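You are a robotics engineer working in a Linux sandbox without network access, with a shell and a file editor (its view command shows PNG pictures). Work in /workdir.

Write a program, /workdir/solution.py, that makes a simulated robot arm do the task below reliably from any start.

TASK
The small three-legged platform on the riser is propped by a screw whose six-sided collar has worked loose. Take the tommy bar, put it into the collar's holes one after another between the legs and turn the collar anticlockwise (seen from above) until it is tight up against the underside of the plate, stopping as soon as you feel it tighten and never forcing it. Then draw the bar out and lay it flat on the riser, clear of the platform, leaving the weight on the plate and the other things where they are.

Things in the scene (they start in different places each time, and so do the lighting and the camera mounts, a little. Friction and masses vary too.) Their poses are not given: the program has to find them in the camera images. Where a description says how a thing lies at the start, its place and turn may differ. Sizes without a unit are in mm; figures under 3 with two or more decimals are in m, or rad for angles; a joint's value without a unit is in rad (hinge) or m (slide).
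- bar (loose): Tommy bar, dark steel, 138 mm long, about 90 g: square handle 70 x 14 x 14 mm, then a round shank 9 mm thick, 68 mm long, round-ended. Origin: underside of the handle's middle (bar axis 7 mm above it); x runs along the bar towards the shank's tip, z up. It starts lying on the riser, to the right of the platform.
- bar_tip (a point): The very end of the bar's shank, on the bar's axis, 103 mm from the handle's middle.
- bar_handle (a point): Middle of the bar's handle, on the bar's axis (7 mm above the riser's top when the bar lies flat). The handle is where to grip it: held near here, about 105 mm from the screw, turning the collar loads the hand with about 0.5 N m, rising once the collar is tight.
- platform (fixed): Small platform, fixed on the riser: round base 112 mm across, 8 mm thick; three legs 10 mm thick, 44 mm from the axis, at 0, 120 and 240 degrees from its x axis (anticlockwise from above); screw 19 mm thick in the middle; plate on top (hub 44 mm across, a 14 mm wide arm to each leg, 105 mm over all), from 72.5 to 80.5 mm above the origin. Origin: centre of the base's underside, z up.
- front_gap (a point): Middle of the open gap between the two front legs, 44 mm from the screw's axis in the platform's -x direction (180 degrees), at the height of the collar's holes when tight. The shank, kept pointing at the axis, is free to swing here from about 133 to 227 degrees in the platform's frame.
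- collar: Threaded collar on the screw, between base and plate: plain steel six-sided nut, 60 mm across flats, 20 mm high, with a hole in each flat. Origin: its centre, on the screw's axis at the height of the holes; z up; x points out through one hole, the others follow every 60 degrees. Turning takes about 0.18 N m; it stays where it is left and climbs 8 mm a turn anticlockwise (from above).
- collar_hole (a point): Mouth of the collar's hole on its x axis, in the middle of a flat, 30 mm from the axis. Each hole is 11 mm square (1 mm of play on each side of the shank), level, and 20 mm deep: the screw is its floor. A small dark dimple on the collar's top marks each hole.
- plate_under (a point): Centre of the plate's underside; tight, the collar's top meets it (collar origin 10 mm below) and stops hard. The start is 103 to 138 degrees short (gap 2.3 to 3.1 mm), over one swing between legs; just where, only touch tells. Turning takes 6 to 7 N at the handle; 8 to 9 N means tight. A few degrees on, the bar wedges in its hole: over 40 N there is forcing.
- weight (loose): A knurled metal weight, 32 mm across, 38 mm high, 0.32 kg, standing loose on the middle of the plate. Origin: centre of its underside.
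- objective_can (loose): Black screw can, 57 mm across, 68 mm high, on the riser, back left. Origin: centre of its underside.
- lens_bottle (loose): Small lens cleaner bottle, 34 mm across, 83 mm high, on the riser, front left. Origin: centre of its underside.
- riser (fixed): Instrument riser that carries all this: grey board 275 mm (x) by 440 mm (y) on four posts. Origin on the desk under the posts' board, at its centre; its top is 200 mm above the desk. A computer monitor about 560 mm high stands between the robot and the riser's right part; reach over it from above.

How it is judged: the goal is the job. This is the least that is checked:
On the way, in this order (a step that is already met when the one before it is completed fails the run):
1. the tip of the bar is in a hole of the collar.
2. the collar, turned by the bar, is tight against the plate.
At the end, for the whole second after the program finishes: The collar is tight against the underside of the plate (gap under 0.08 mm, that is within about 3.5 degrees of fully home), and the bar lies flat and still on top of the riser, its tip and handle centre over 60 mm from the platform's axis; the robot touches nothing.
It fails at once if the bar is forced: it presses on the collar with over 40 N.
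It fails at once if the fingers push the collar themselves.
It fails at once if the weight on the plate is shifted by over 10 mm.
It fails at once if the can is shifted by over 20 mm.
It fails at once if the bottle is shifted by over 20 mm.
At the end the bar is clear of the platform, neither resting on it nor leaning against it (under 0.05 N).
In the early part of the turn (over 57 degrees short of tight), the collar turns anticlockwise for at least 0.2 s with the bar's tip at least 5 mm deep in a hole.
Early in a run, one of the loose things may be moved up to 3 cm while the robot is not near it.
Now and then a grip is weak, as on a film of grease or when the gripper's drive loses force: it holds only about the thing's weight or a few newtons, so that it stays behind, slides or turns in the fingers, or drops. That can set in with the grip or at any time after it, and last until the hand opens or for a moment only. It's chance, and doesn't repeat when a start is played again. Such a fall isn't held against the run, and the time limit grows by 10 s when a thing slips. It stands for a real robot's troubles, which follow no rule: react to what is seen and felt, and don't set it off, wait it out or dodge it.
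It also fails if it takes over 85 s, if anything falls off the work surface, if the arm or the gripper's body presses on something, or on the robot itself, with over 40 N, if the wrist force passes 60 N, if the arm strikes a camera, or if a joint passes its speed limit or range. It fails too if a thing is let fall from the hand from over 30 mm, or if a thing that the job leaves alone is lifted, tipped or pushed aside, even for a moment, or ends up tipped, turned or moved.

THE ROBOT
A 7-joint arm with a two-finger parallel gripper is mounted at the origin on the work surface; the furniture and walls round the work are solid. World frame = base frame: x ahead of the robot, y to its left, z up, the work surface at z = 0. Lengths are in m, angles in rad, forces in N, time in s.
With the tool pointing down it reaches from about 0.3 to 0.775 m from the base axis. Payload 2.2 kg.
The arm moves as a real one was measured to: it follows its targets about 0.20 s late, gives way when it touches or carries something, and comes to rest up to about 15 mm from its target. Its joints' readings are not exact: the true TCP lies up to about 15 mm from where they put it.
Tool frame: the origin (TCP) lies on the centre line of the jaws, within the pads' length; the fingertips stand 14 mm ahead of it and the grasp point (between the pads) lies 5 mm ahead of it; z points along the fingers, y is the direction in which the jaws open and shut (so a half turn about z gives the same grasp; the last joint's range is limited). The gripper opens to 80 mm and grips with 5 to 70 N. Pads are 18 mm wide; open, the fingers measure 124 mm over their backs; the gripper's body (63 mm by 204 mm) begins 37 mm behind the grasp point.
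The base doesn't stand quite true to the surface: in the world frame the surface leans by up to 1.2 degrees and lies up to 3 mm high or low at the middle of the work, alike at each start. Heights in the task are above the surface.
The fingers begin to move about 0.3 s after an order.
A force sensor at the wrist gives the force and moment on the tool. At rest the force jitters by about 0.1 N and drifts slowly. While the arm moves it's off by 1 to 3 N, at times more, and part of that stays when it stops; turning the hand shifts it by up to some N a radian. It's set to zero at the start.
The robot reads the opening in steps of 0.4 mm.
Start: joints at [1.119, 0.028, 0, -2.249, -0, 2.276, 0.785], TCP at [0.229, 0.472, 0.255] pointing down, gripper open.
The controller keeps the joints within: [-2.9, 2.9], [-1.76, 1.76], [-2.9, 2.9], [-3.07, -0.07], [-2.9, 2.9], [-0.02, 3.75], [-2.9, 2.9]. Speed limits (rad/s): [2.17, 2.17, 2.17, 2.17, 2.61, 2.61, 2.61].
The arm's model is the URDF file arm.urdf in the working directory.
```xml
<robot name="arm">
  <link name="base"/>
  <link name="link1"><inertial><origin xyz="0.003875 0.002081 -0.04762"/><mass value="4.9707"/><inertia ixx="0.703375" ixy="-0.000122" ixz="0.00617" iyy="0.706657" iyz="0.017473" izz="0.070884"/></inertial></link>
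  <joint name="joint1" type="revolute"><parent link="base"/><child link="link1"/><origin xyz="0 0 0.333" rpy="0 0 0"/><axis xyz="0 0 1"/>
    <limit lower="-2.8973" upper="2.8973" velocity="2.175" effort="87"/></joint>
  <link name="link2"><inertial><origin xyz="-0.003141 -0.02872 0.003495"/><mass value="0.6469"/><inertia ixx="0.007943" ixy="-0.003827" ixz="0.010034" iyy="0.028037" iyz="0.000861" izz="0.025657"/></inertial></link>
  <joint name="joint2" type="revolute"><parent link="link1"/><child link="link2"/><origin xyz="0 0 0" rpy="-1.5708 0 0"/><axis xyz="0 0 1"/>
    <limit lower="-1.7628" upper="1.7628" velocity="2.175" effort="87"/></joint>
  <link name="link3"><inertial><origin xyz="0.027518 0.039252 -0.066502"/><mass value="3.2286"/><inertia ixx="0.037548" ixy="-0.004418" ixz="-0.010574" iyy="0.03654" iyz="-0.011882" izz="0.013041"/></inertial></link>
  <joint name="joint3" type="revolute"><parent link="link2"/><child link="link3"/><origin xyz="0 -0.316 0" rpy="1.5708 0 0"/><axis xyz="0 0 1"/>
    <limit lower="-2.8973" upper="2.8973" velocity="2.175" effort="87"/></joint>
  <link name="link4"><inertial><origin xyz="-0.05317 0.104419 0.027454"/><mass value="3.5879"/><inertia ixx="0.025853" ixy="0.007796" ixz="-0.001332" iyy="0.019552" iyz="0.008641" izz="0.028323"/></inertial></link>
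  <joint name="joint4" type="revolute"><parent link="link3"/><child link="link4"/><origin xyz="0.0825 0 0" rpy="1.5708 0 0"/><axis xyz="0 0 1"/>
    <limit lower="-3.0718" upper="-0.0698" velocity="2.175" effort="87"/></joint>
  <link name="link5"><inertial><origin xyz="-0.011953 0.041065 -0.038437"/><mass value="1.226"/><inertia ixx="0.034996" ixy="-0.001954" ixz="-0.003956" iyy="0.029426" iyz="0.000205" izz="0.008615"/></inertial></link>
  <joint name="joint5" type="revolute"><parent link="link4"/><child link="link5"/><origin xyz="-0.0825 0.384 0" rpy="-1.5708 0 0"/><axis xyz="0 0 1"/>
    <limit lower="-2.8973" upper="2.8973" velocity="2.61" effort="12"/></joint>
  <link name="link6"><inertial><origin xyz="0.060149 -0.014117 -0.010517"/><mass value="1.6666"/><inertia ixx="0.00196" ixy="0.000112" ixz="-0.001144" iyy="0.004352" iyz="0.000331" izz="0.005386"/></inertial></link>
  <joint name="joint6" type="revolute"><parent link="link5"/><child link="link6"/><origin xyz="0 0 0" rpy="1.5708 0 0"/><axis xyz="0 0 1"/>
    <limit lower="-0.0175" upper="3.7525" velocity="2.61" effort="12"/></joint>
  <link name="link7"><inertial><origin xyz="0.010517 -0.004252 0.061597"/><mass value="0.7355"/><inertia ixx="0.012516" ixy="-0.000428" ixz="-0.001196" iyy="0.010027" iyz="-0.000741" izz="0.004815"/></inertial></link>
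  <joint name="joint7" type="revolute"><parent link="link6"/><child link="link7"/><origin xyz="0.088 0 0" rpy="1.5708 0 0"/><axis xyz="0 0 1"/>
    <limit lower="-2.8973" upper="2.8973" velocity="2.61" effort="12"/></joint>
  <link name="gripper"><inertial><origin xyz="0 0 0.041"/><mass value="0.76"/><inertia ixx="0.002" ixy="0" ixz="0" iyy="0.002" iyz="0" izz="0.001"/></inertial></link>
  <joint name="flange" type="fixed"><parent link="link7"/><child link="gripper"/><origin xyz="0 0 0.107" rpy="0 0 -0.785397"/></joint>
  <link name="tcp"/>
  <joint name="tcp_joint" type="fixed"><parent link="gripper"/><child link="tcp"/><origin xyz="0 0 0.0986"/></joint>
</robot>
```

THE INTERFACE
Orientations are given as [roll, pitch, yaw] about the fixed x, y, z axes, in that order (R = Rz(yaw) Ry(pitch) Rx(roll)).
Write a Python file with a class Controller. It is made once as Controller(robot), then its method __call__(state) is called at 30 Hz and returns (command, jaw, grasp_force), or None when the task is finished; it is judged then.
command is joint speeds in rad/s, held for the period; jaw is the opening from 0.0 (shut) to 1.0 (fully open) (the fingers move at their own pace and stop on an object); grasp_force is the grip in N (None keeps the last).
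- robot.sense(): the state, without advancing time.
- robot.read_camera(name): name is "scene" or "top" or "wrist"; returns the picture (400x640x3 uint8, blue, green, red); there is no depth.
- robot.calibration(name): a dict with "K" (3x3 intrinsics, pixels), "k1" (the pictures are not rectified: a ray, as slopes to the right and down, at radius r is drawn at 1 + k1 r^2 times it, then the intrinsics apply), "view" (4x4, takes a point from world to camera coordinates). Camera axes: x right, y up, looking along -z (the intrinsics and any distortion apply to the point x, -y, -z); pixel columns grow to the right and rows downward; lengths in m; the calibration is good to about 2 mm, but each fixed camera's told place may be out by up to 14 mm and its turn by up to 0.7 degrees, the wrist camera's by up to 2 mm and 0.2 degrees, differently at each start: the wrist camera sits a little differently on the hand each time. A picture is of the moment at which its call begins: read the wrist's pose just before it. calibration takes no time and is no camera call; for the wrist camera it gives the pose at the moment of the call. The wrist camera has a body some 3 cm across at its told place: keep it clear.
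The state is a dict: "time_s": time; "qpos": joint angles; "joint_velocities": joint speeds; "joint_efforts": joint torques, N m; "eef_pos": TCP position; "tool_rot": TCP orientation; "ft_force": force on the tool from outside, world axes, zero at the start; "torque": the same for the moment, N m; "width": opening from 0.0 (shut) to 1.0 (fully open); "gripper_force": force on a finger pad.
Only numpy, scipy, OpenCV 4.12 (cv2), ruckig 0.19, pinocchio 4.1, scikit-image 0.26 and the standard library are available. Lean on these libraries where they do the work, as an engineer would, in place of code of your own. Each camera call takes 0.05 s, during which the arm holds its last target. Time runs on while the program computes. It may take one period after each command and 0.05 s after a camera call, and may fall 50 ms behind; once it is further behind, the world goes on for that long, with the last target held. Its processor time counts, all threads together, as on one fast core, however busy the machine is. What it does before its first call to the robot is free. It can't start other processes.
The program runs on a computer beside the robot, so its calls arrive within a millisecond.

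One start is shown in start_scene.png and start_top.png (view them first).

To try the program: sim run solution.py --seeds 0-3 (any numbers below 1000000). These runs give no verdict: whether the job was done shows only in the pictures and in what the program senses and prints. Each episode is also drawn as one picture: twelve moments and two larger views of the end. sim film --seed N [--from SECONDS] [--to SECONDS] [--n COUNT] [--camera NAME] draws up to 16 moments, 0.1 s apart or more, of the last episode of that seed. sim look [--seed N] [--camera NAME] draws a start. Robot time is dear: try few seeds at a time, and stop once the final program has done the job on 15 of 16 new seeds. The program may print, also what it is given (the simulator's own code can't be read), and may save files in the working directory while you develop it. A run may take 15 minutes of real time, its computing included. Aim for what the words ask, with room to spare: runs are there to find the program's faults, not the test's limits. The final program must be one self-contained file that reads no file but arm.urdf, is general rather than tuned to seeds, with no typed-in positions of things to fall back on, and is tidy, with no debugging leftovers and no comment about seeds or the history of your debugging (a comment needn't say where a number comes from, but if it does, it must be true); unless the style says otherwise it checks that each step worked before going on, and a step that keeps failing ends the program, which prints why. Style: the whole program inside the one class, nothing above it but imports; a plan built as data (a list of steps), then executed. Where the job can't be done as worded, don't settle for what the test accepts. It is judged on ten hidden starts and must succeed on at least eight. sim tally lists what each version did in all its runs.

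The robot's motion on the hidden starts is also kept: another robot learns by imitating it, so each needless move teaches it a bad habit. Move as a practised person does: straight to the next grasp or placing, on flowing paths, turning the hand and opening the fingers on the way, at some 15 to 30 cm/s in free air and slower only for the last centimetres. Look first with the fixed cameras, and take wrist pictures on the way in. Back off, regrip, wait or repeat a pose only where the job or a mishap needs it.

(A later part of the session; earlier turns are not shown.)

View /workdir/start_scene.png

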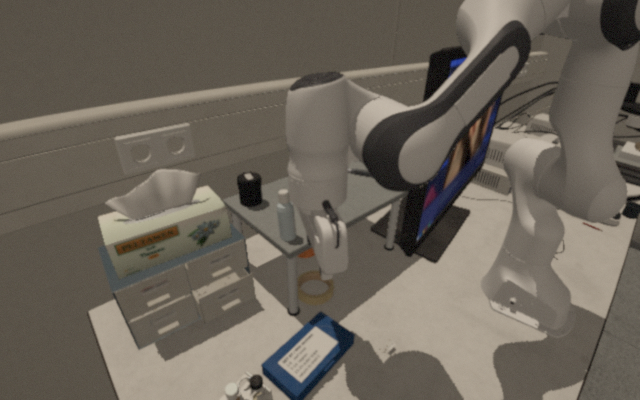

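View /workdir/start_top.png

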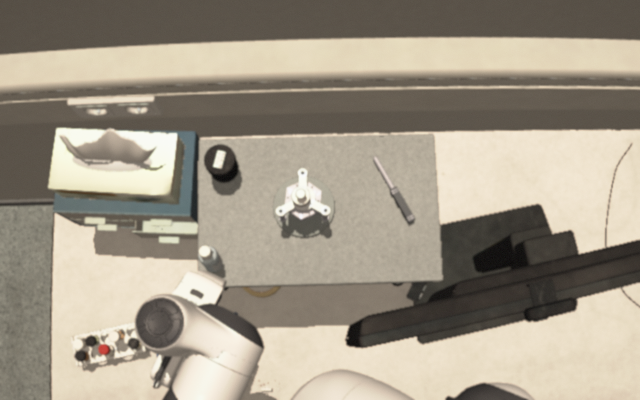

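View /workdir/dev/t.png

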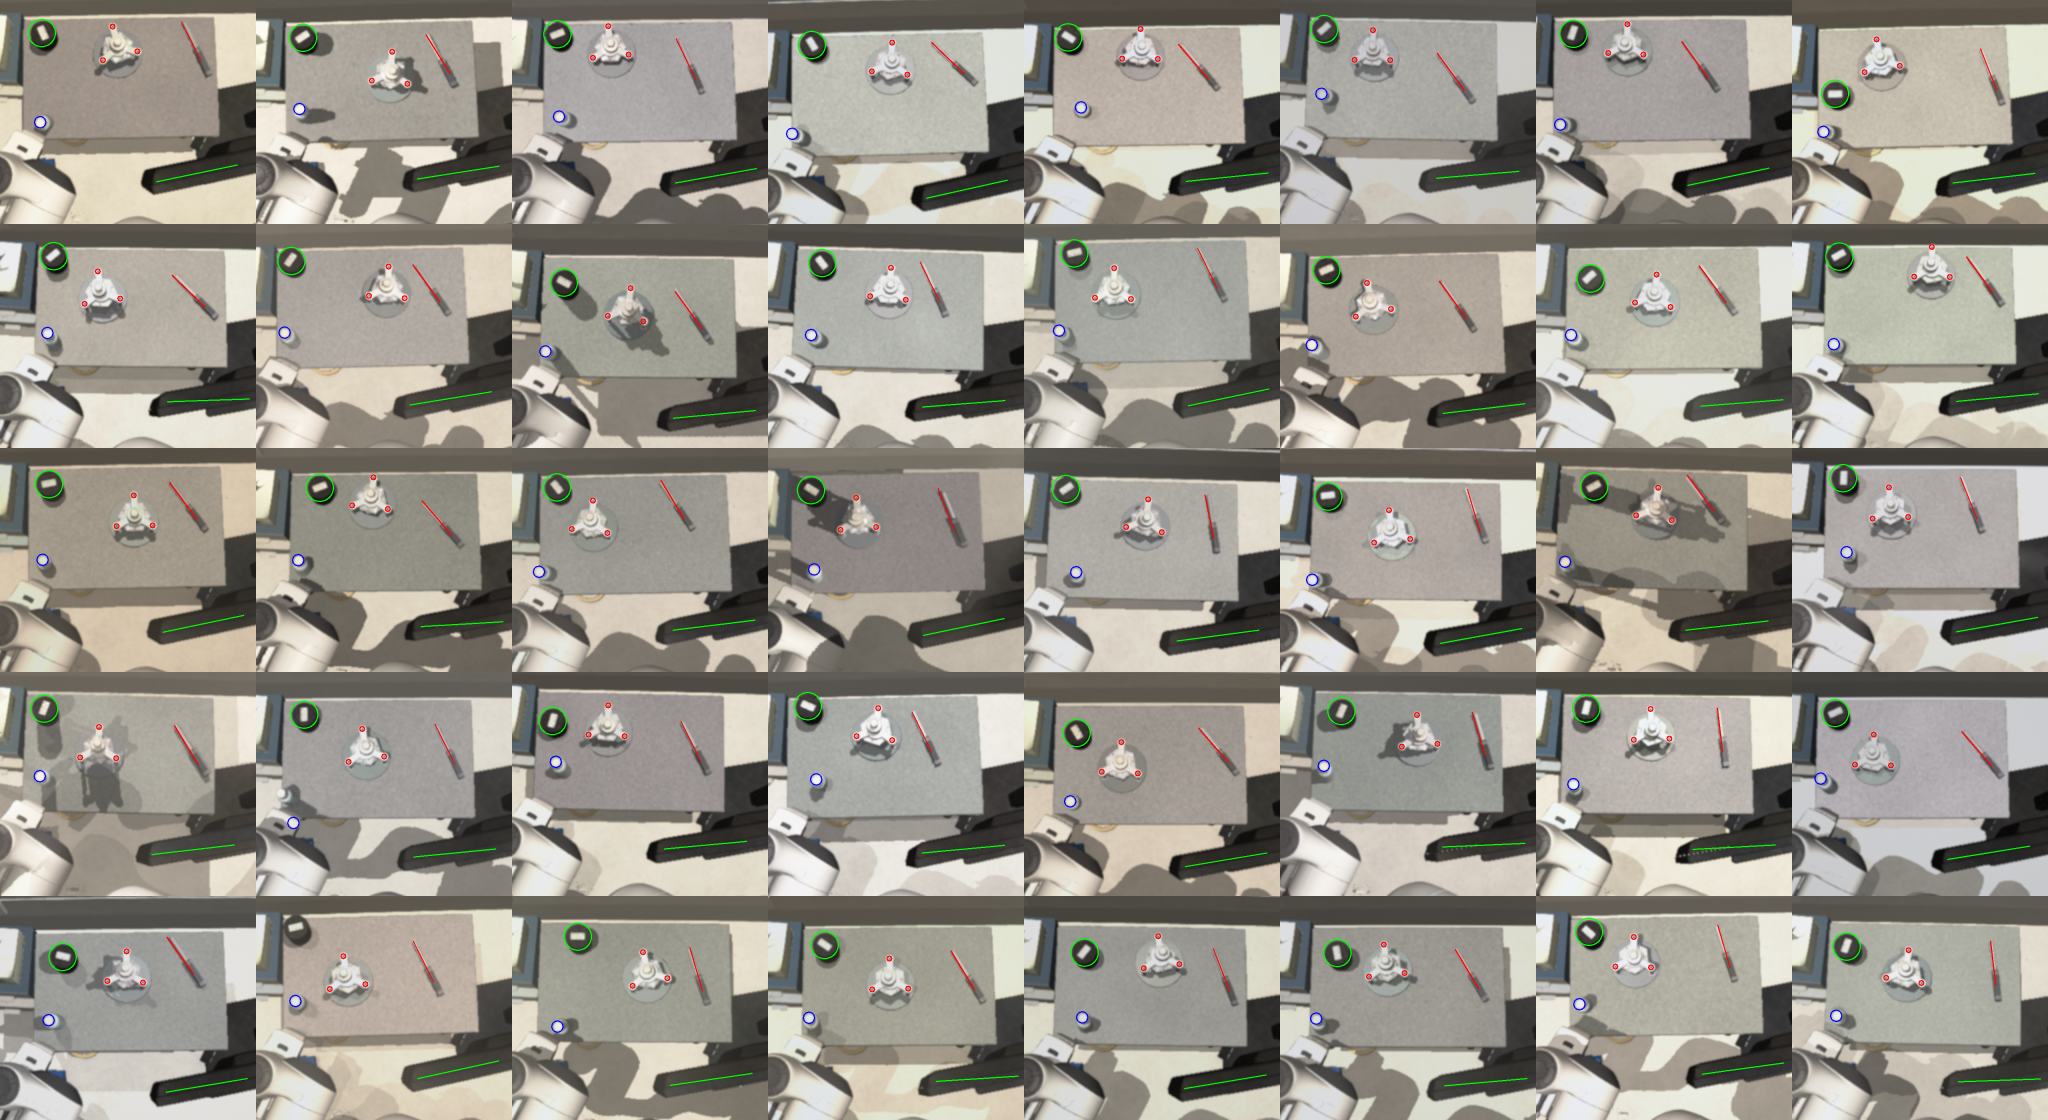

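```bash
cd /workdir; sed -i 's/self.strokes, self.opening, self.touching = \[\], 0.08, False/self.strokes, self.opening, self.touching, self.lean = [], 0.08, False, 0.0/' solution.py
python - <<'E'
s=open('dev/fake.py').read()
s=s.replace("ft_force=np.zeros(3),torque=np.zeros(3)","ft_force=W[:3].copy(),torque=W[3:].copy()").replace("class R:","W=np.zeros(6);col=[.2,0,0]\nclass R:")
s=s.replace("s.dimples=[.2] if s.turned==0 else []","s.dimples=[col[0]]")
s=s.replace("r=R();c=C(r);L=[]","""r=R();c=C(r);L=[]
def ext(T):
    W[:]=0;col[1]=0
    if not hasattr(c,'home'): return W
    tip=T.act(np.array([.088,.0007,.0095]));ax=T.rotation[:,0];d=(c.axis-tip)
    if abs(d[2]+.061)>.01 or np.hypot(*d[:2])>.026: return W
    for it in range(30):
        h=col[0]+np.round((np.arctan2(ax[1],ax[0])-col[0])/1.0472)*1.0472;n=np.array([np.sin(h),-np.cos(h),0]);tq=0;W[:]=0;col[1]=0
        for P in (tip-.0045*ax,tip+ax*(d[:2]@ax[:2]-.03)):
            e=(P-c.axis)@n;f=1.5e4*(e-np.clip(e,-.001,.001));tq+=f*np.hypot(*(P-c.axis)[:2]);W[:]+=np.r_[-f*n,np.cross(P-T.translation,-f*n)];col[1]+=abs(f)
        if tq<.195 or col[0]>.2+2.1: break
        col[0]+=(tq-.19)/20
    return W
r.a.ext=ext""")
s=s.replace("clr(r.a.q).min()))","clr(r.a.q).min(),[col[1],*(c.dbg_turn[3:5] if getattr(c,'dbg_turn',0) else (0,0))],np.degrees([col[0],*(c.dbg_turn[1:3] if getattr(c,'dbg_turn',0) else (0,0))])))").replace("('clr',g(5))","('clr',g(5)),('F',g(6)),('ang',g(7))").replace("g(7))])","g(7))],H=180)")
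open('dev/fake.py','w').write(s)
E
python -m dev.fake
```

View /workdir/dev/t.png

```text
0.4188790204786391 -0.744097885905547 0.5474457605702568 0.01215433470183049 {'aim': array([0.448 , 0.0952, 0.207 ]), 'heading': np.float64(0.2617993877991496), 'back': np.float64(-0.088), 'hold': array([0.088 , 0.    , 0.0095, 0.    , 0.    ]), 'lean': 0.0, 'pitch': 0.0}
```

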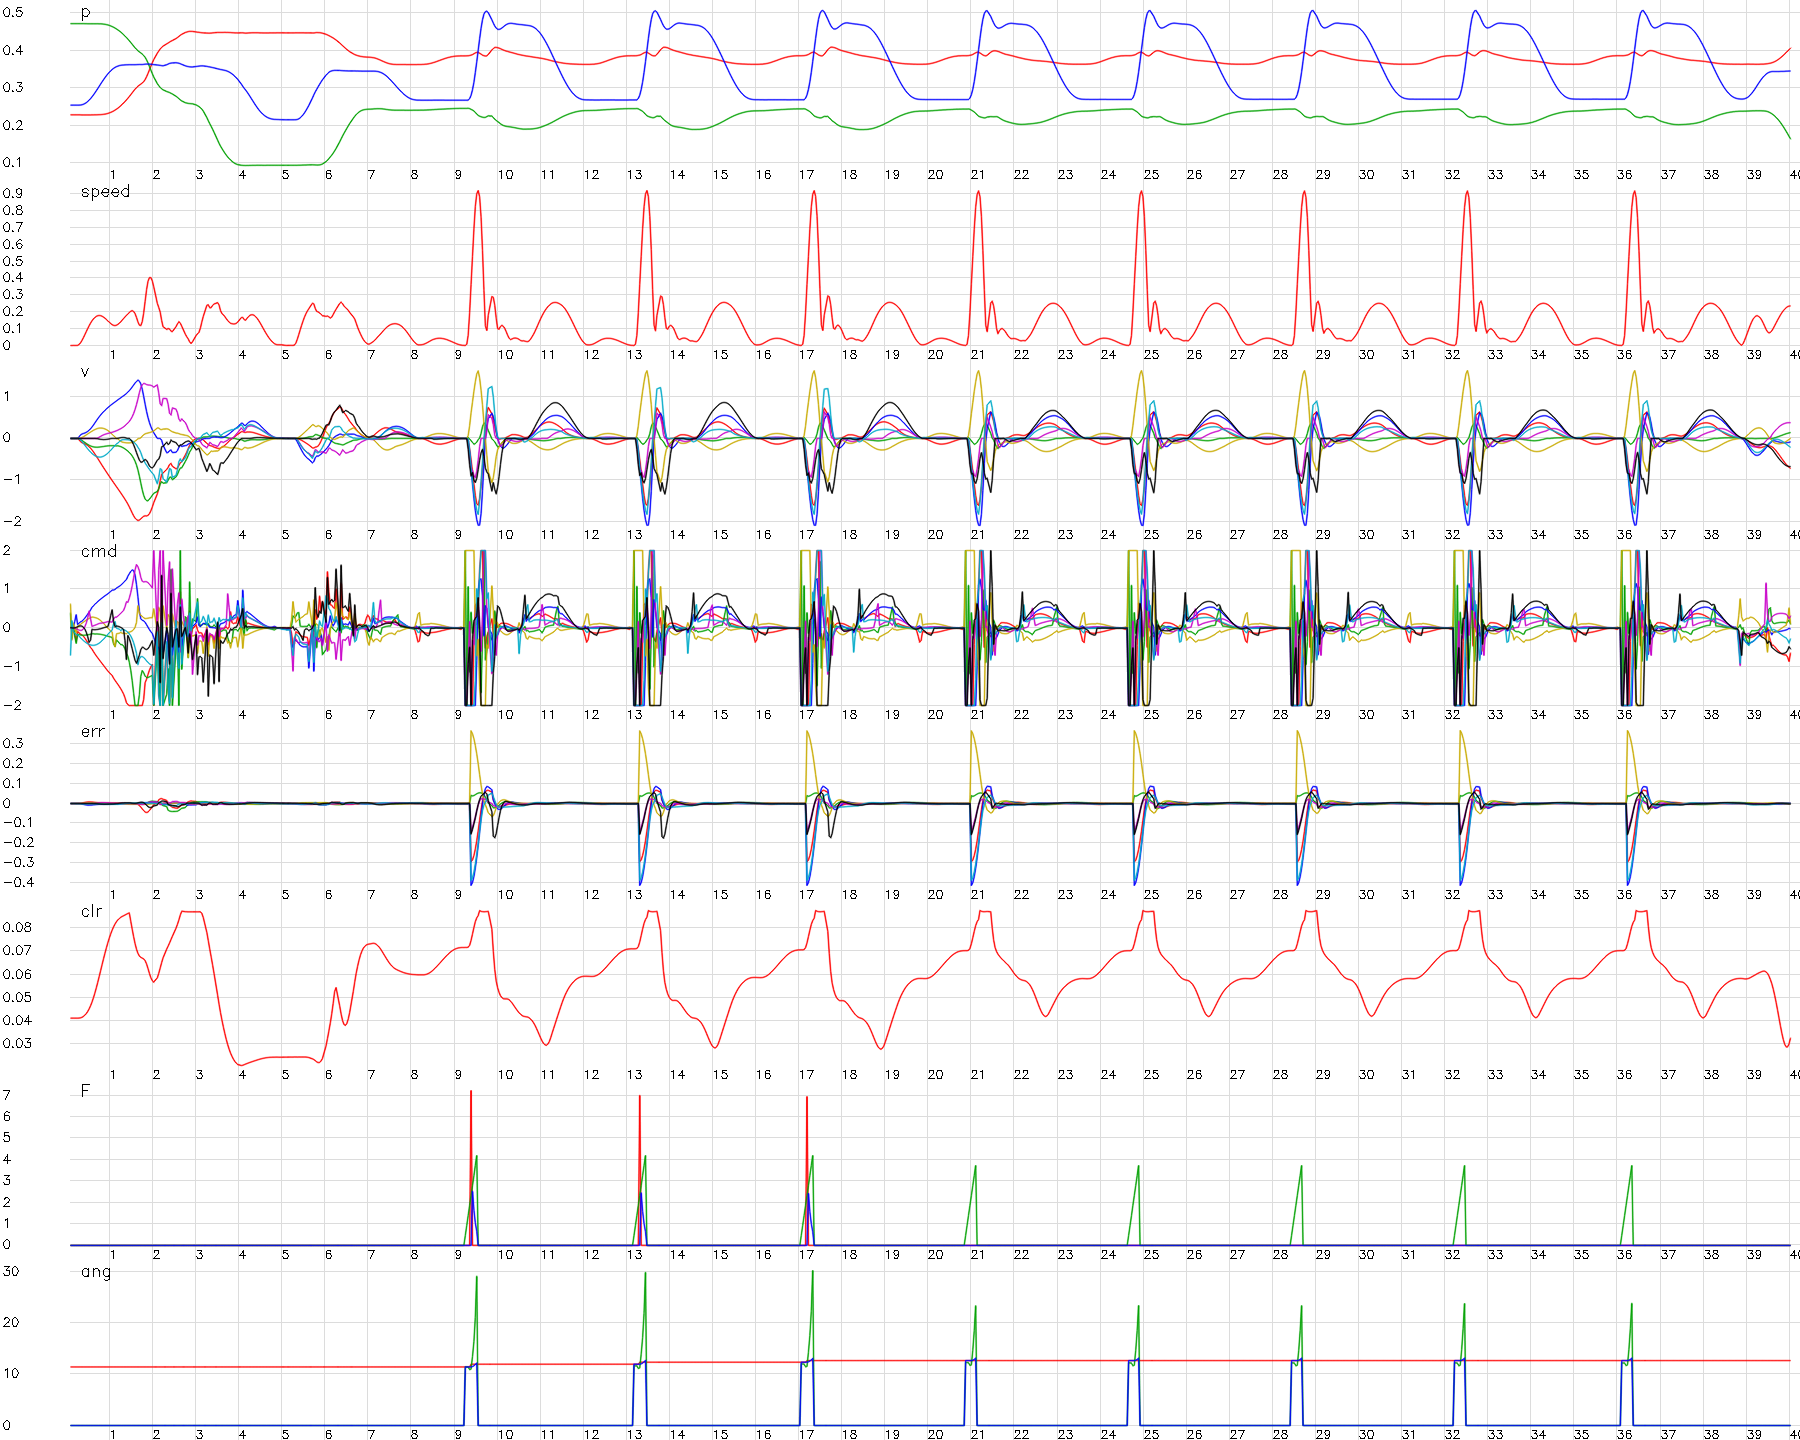

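```bash
cd /workdir; python - <<'E'
s=open('solution.py').read()
s=s.replace('height = self.goal["aim"][2] - self._hole_height()','height = self.goal["aim"][2] - self.axis[2] - self._hole_height()')
a=s.index("    def _pass_platform");b=s.index("    def _see_bar")
s=s[:a]+'''    def _set_out(self):
        """Rises and crosses over the platform to the bar, while the elbow swings out round the monitor's end."""
        grasp, self.opening = self._choose_grasp()
        for third in range(3):
            self._move(1.2, 0.6 * third, elbow=(third + 1) / 3)
        self._move(1.0, aim=self._raised(self.goal["aim"], self.CARRY_HEIGHT + 0.02))
        self._move(1.8, 0.3, aim=np.r_[self.axis[0] - 0.04, self.goal["aim"][1:]])
        self._move(1.4, 2.3, aim=np.r_[grasp["aim"][0], self.goal["aim"][1:]])
        self._move(2.6, 0.3, heading=grasp["heading"])
        self.arrival = self._move(3.2, 0.6, aim=np.r_[grasp["aim"][:2], self.goal["aim"][2]])
        while self.now < self.arrival - 0.85:
            if np.linalg.norm((self.state["eef_pos"] - self.axis)[:2] + [0.04, 0]) < 0.12:
                yield from self._watch_platform()
            yield from self._until(self.now + 0.15)
        if self.sightings < 2:
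            raise self.Mishap("the wrist camera has not found the platform")

'''+s[b:]
a=s.index("    def _pick_up");b=s.index("        grasp, self.opening = self._choose_grasp()\n        self._move(0.7")
s=s[:a]+'''    def _pick_up(self):
        yield from self._until(self.arrival - 0.7)
        self._see_bar((yield from self._look()))
'''+s[b:]
s=s.replace("end = self._move(1.35, aim","end = self._move(1.5, aim").replace("self._pass_platform","self._set_out")
s=s.replace("while self.now < end - 0.35:\n            yield from self._see_hold()\n            yield from self._until(self.now + 0.25)","for before in (0.85, 0.55):\n            yield from self._until(end - before)\n            yield from self._see_hold()").replace("        yield from self._until(self.now + 0.45)\n        for","        for")
s=s.replace("end = self._move(1.1, 0.1, **","end = self._move(1.25, **").replace("self._move(0.7, **self._at_hole(hole","self._move(0.6, **self._at_hole(hole")
open('solution.py','w').write(s)
E
python -m dev.fake
```

View /workdir/dev/t.png

```text
0.4188790204786391 -0.744097885905547 0.5474457605702568 0.01215433470183049 {'aim': array([0.448 , 0.0952, 0.207 ]), 'heading': np.float64(0.2617993877991496), 'back': np.float64(-0.088), 'hold': array([0.088 , 0.    , 0.0095, 0.    , 0.    ]), 'lean': 0.0, 'pitch': 0.0}
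```

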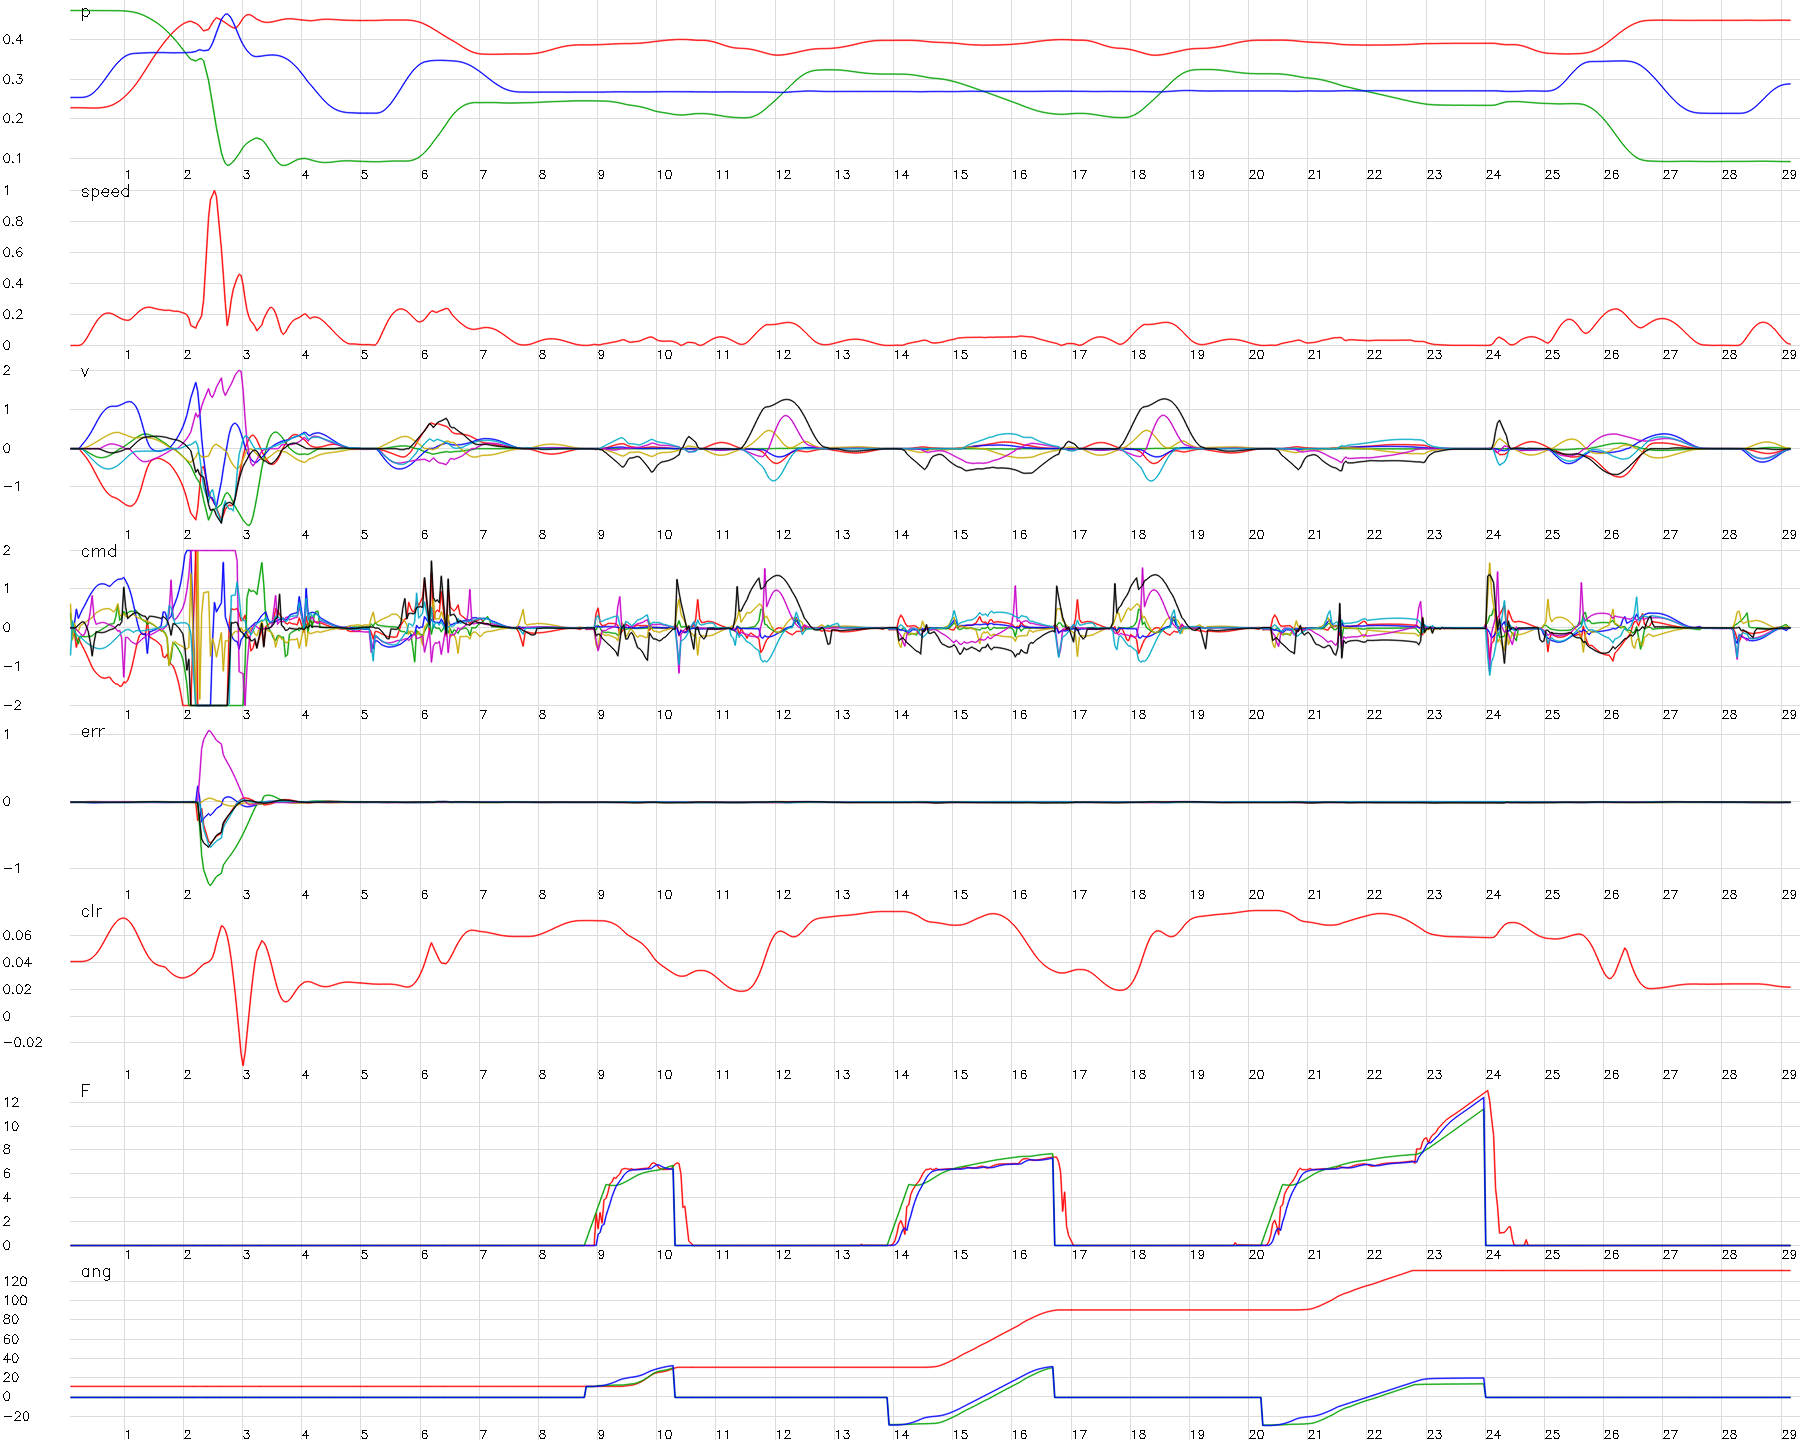

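```bash
cd /workdir; cat > dev/k1.py <<'E'
from dev.col import *
from solution import Controller
import itertools
from multiprocessing import Pool
q0=np.array([1.1189,0.0273,0,-2.2484,0,2.2763,0.7854])
def run(P):
  c=Controller(None);res=[]
  ex,te,dx,Tx,dy,Ty=P
  for px,py in ((.44,.21),(.44,.37),(.54,.21),(.54,.37)):
   for bx,by,h in ((.43,.07,.1),(.5,.13,.8)):
    c.state=dict(time_s=0);hold=c._hold_at(.015);c.goal=c._over(np.array([.2293,.4725,.2456]),1.119,hold);c.goal['elbow']=0.;c.strokes=[]
    for k in range(3): c._move(2*te,te*k,elbow=(k+1)/3)
    c._move(1.,aim=np.array([.2293,.4725,.357]));c._move(Tx,dx,aim=np.r_[px-.04,c.goal['aim'][1:]]);c._move(1.4,dy+Ty-1.5,aim=np.r_[bx,c.goal['aim'][1:]]);c._move(2.6,.3,heading=h);c._move(Ty,dy,aim=np.r_[bx,by,.357])
    q=q0;V=[];Cl=[];X=[]
    for t in np.arange(0,dy+Ty,1/30):
        c.state['time_s']=t;k=c._course();o=k['elbow'];T=c._pose(k);qn=c._solve(T,q,q0[:2]+(c.SHOULDER_OUT-q0[:2])*[o,o**ex]);V.append(np.abs(qn-q).max()*30);q=qn;X.append(T.translation.copy());Cl.append(clr(q).min() if T.translation[1]>.15 else 1)
    X=np.array(X);res.append((max(V),min(Cl),np.linalg.norm(np.diff(X,axis=0),axis=1).max()*30,(px-.04-X[np.argmin(abs(X[:,1]-py)),0])))
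  res=np.array(res);return P,res[:,0].max().round(2),res[:,1].min().round(3),res[:,2].max().round(2),res[:,3].max().round(3)
for r in sorted(Pool(4).map(run,list(itertools.product((1.3,1.6,2),(.55,.65),(.5,.7),(1.8,2.1),(.5,.8),(3.2,3.6)))),key=lambda r:r[1])[:40]):print(*r)
E
OMP_NUM_THREADS=1 python -m dev.k1
```

```text
Traceback (most recent call last):
  File "/workdir/dev/k1.py", line 19
    for r in sorted(Pool(4).map(run,list(itertools.product((1.3,1.6,2),(.55,.65),(.5,.7),(1.8,2.1),(.5,.8),(3.2,3.6)))),key=lambda r:r[1])[:40]):print(*r)
                                                                                                                                               ^
SyntaxError: unmatched ')'
```

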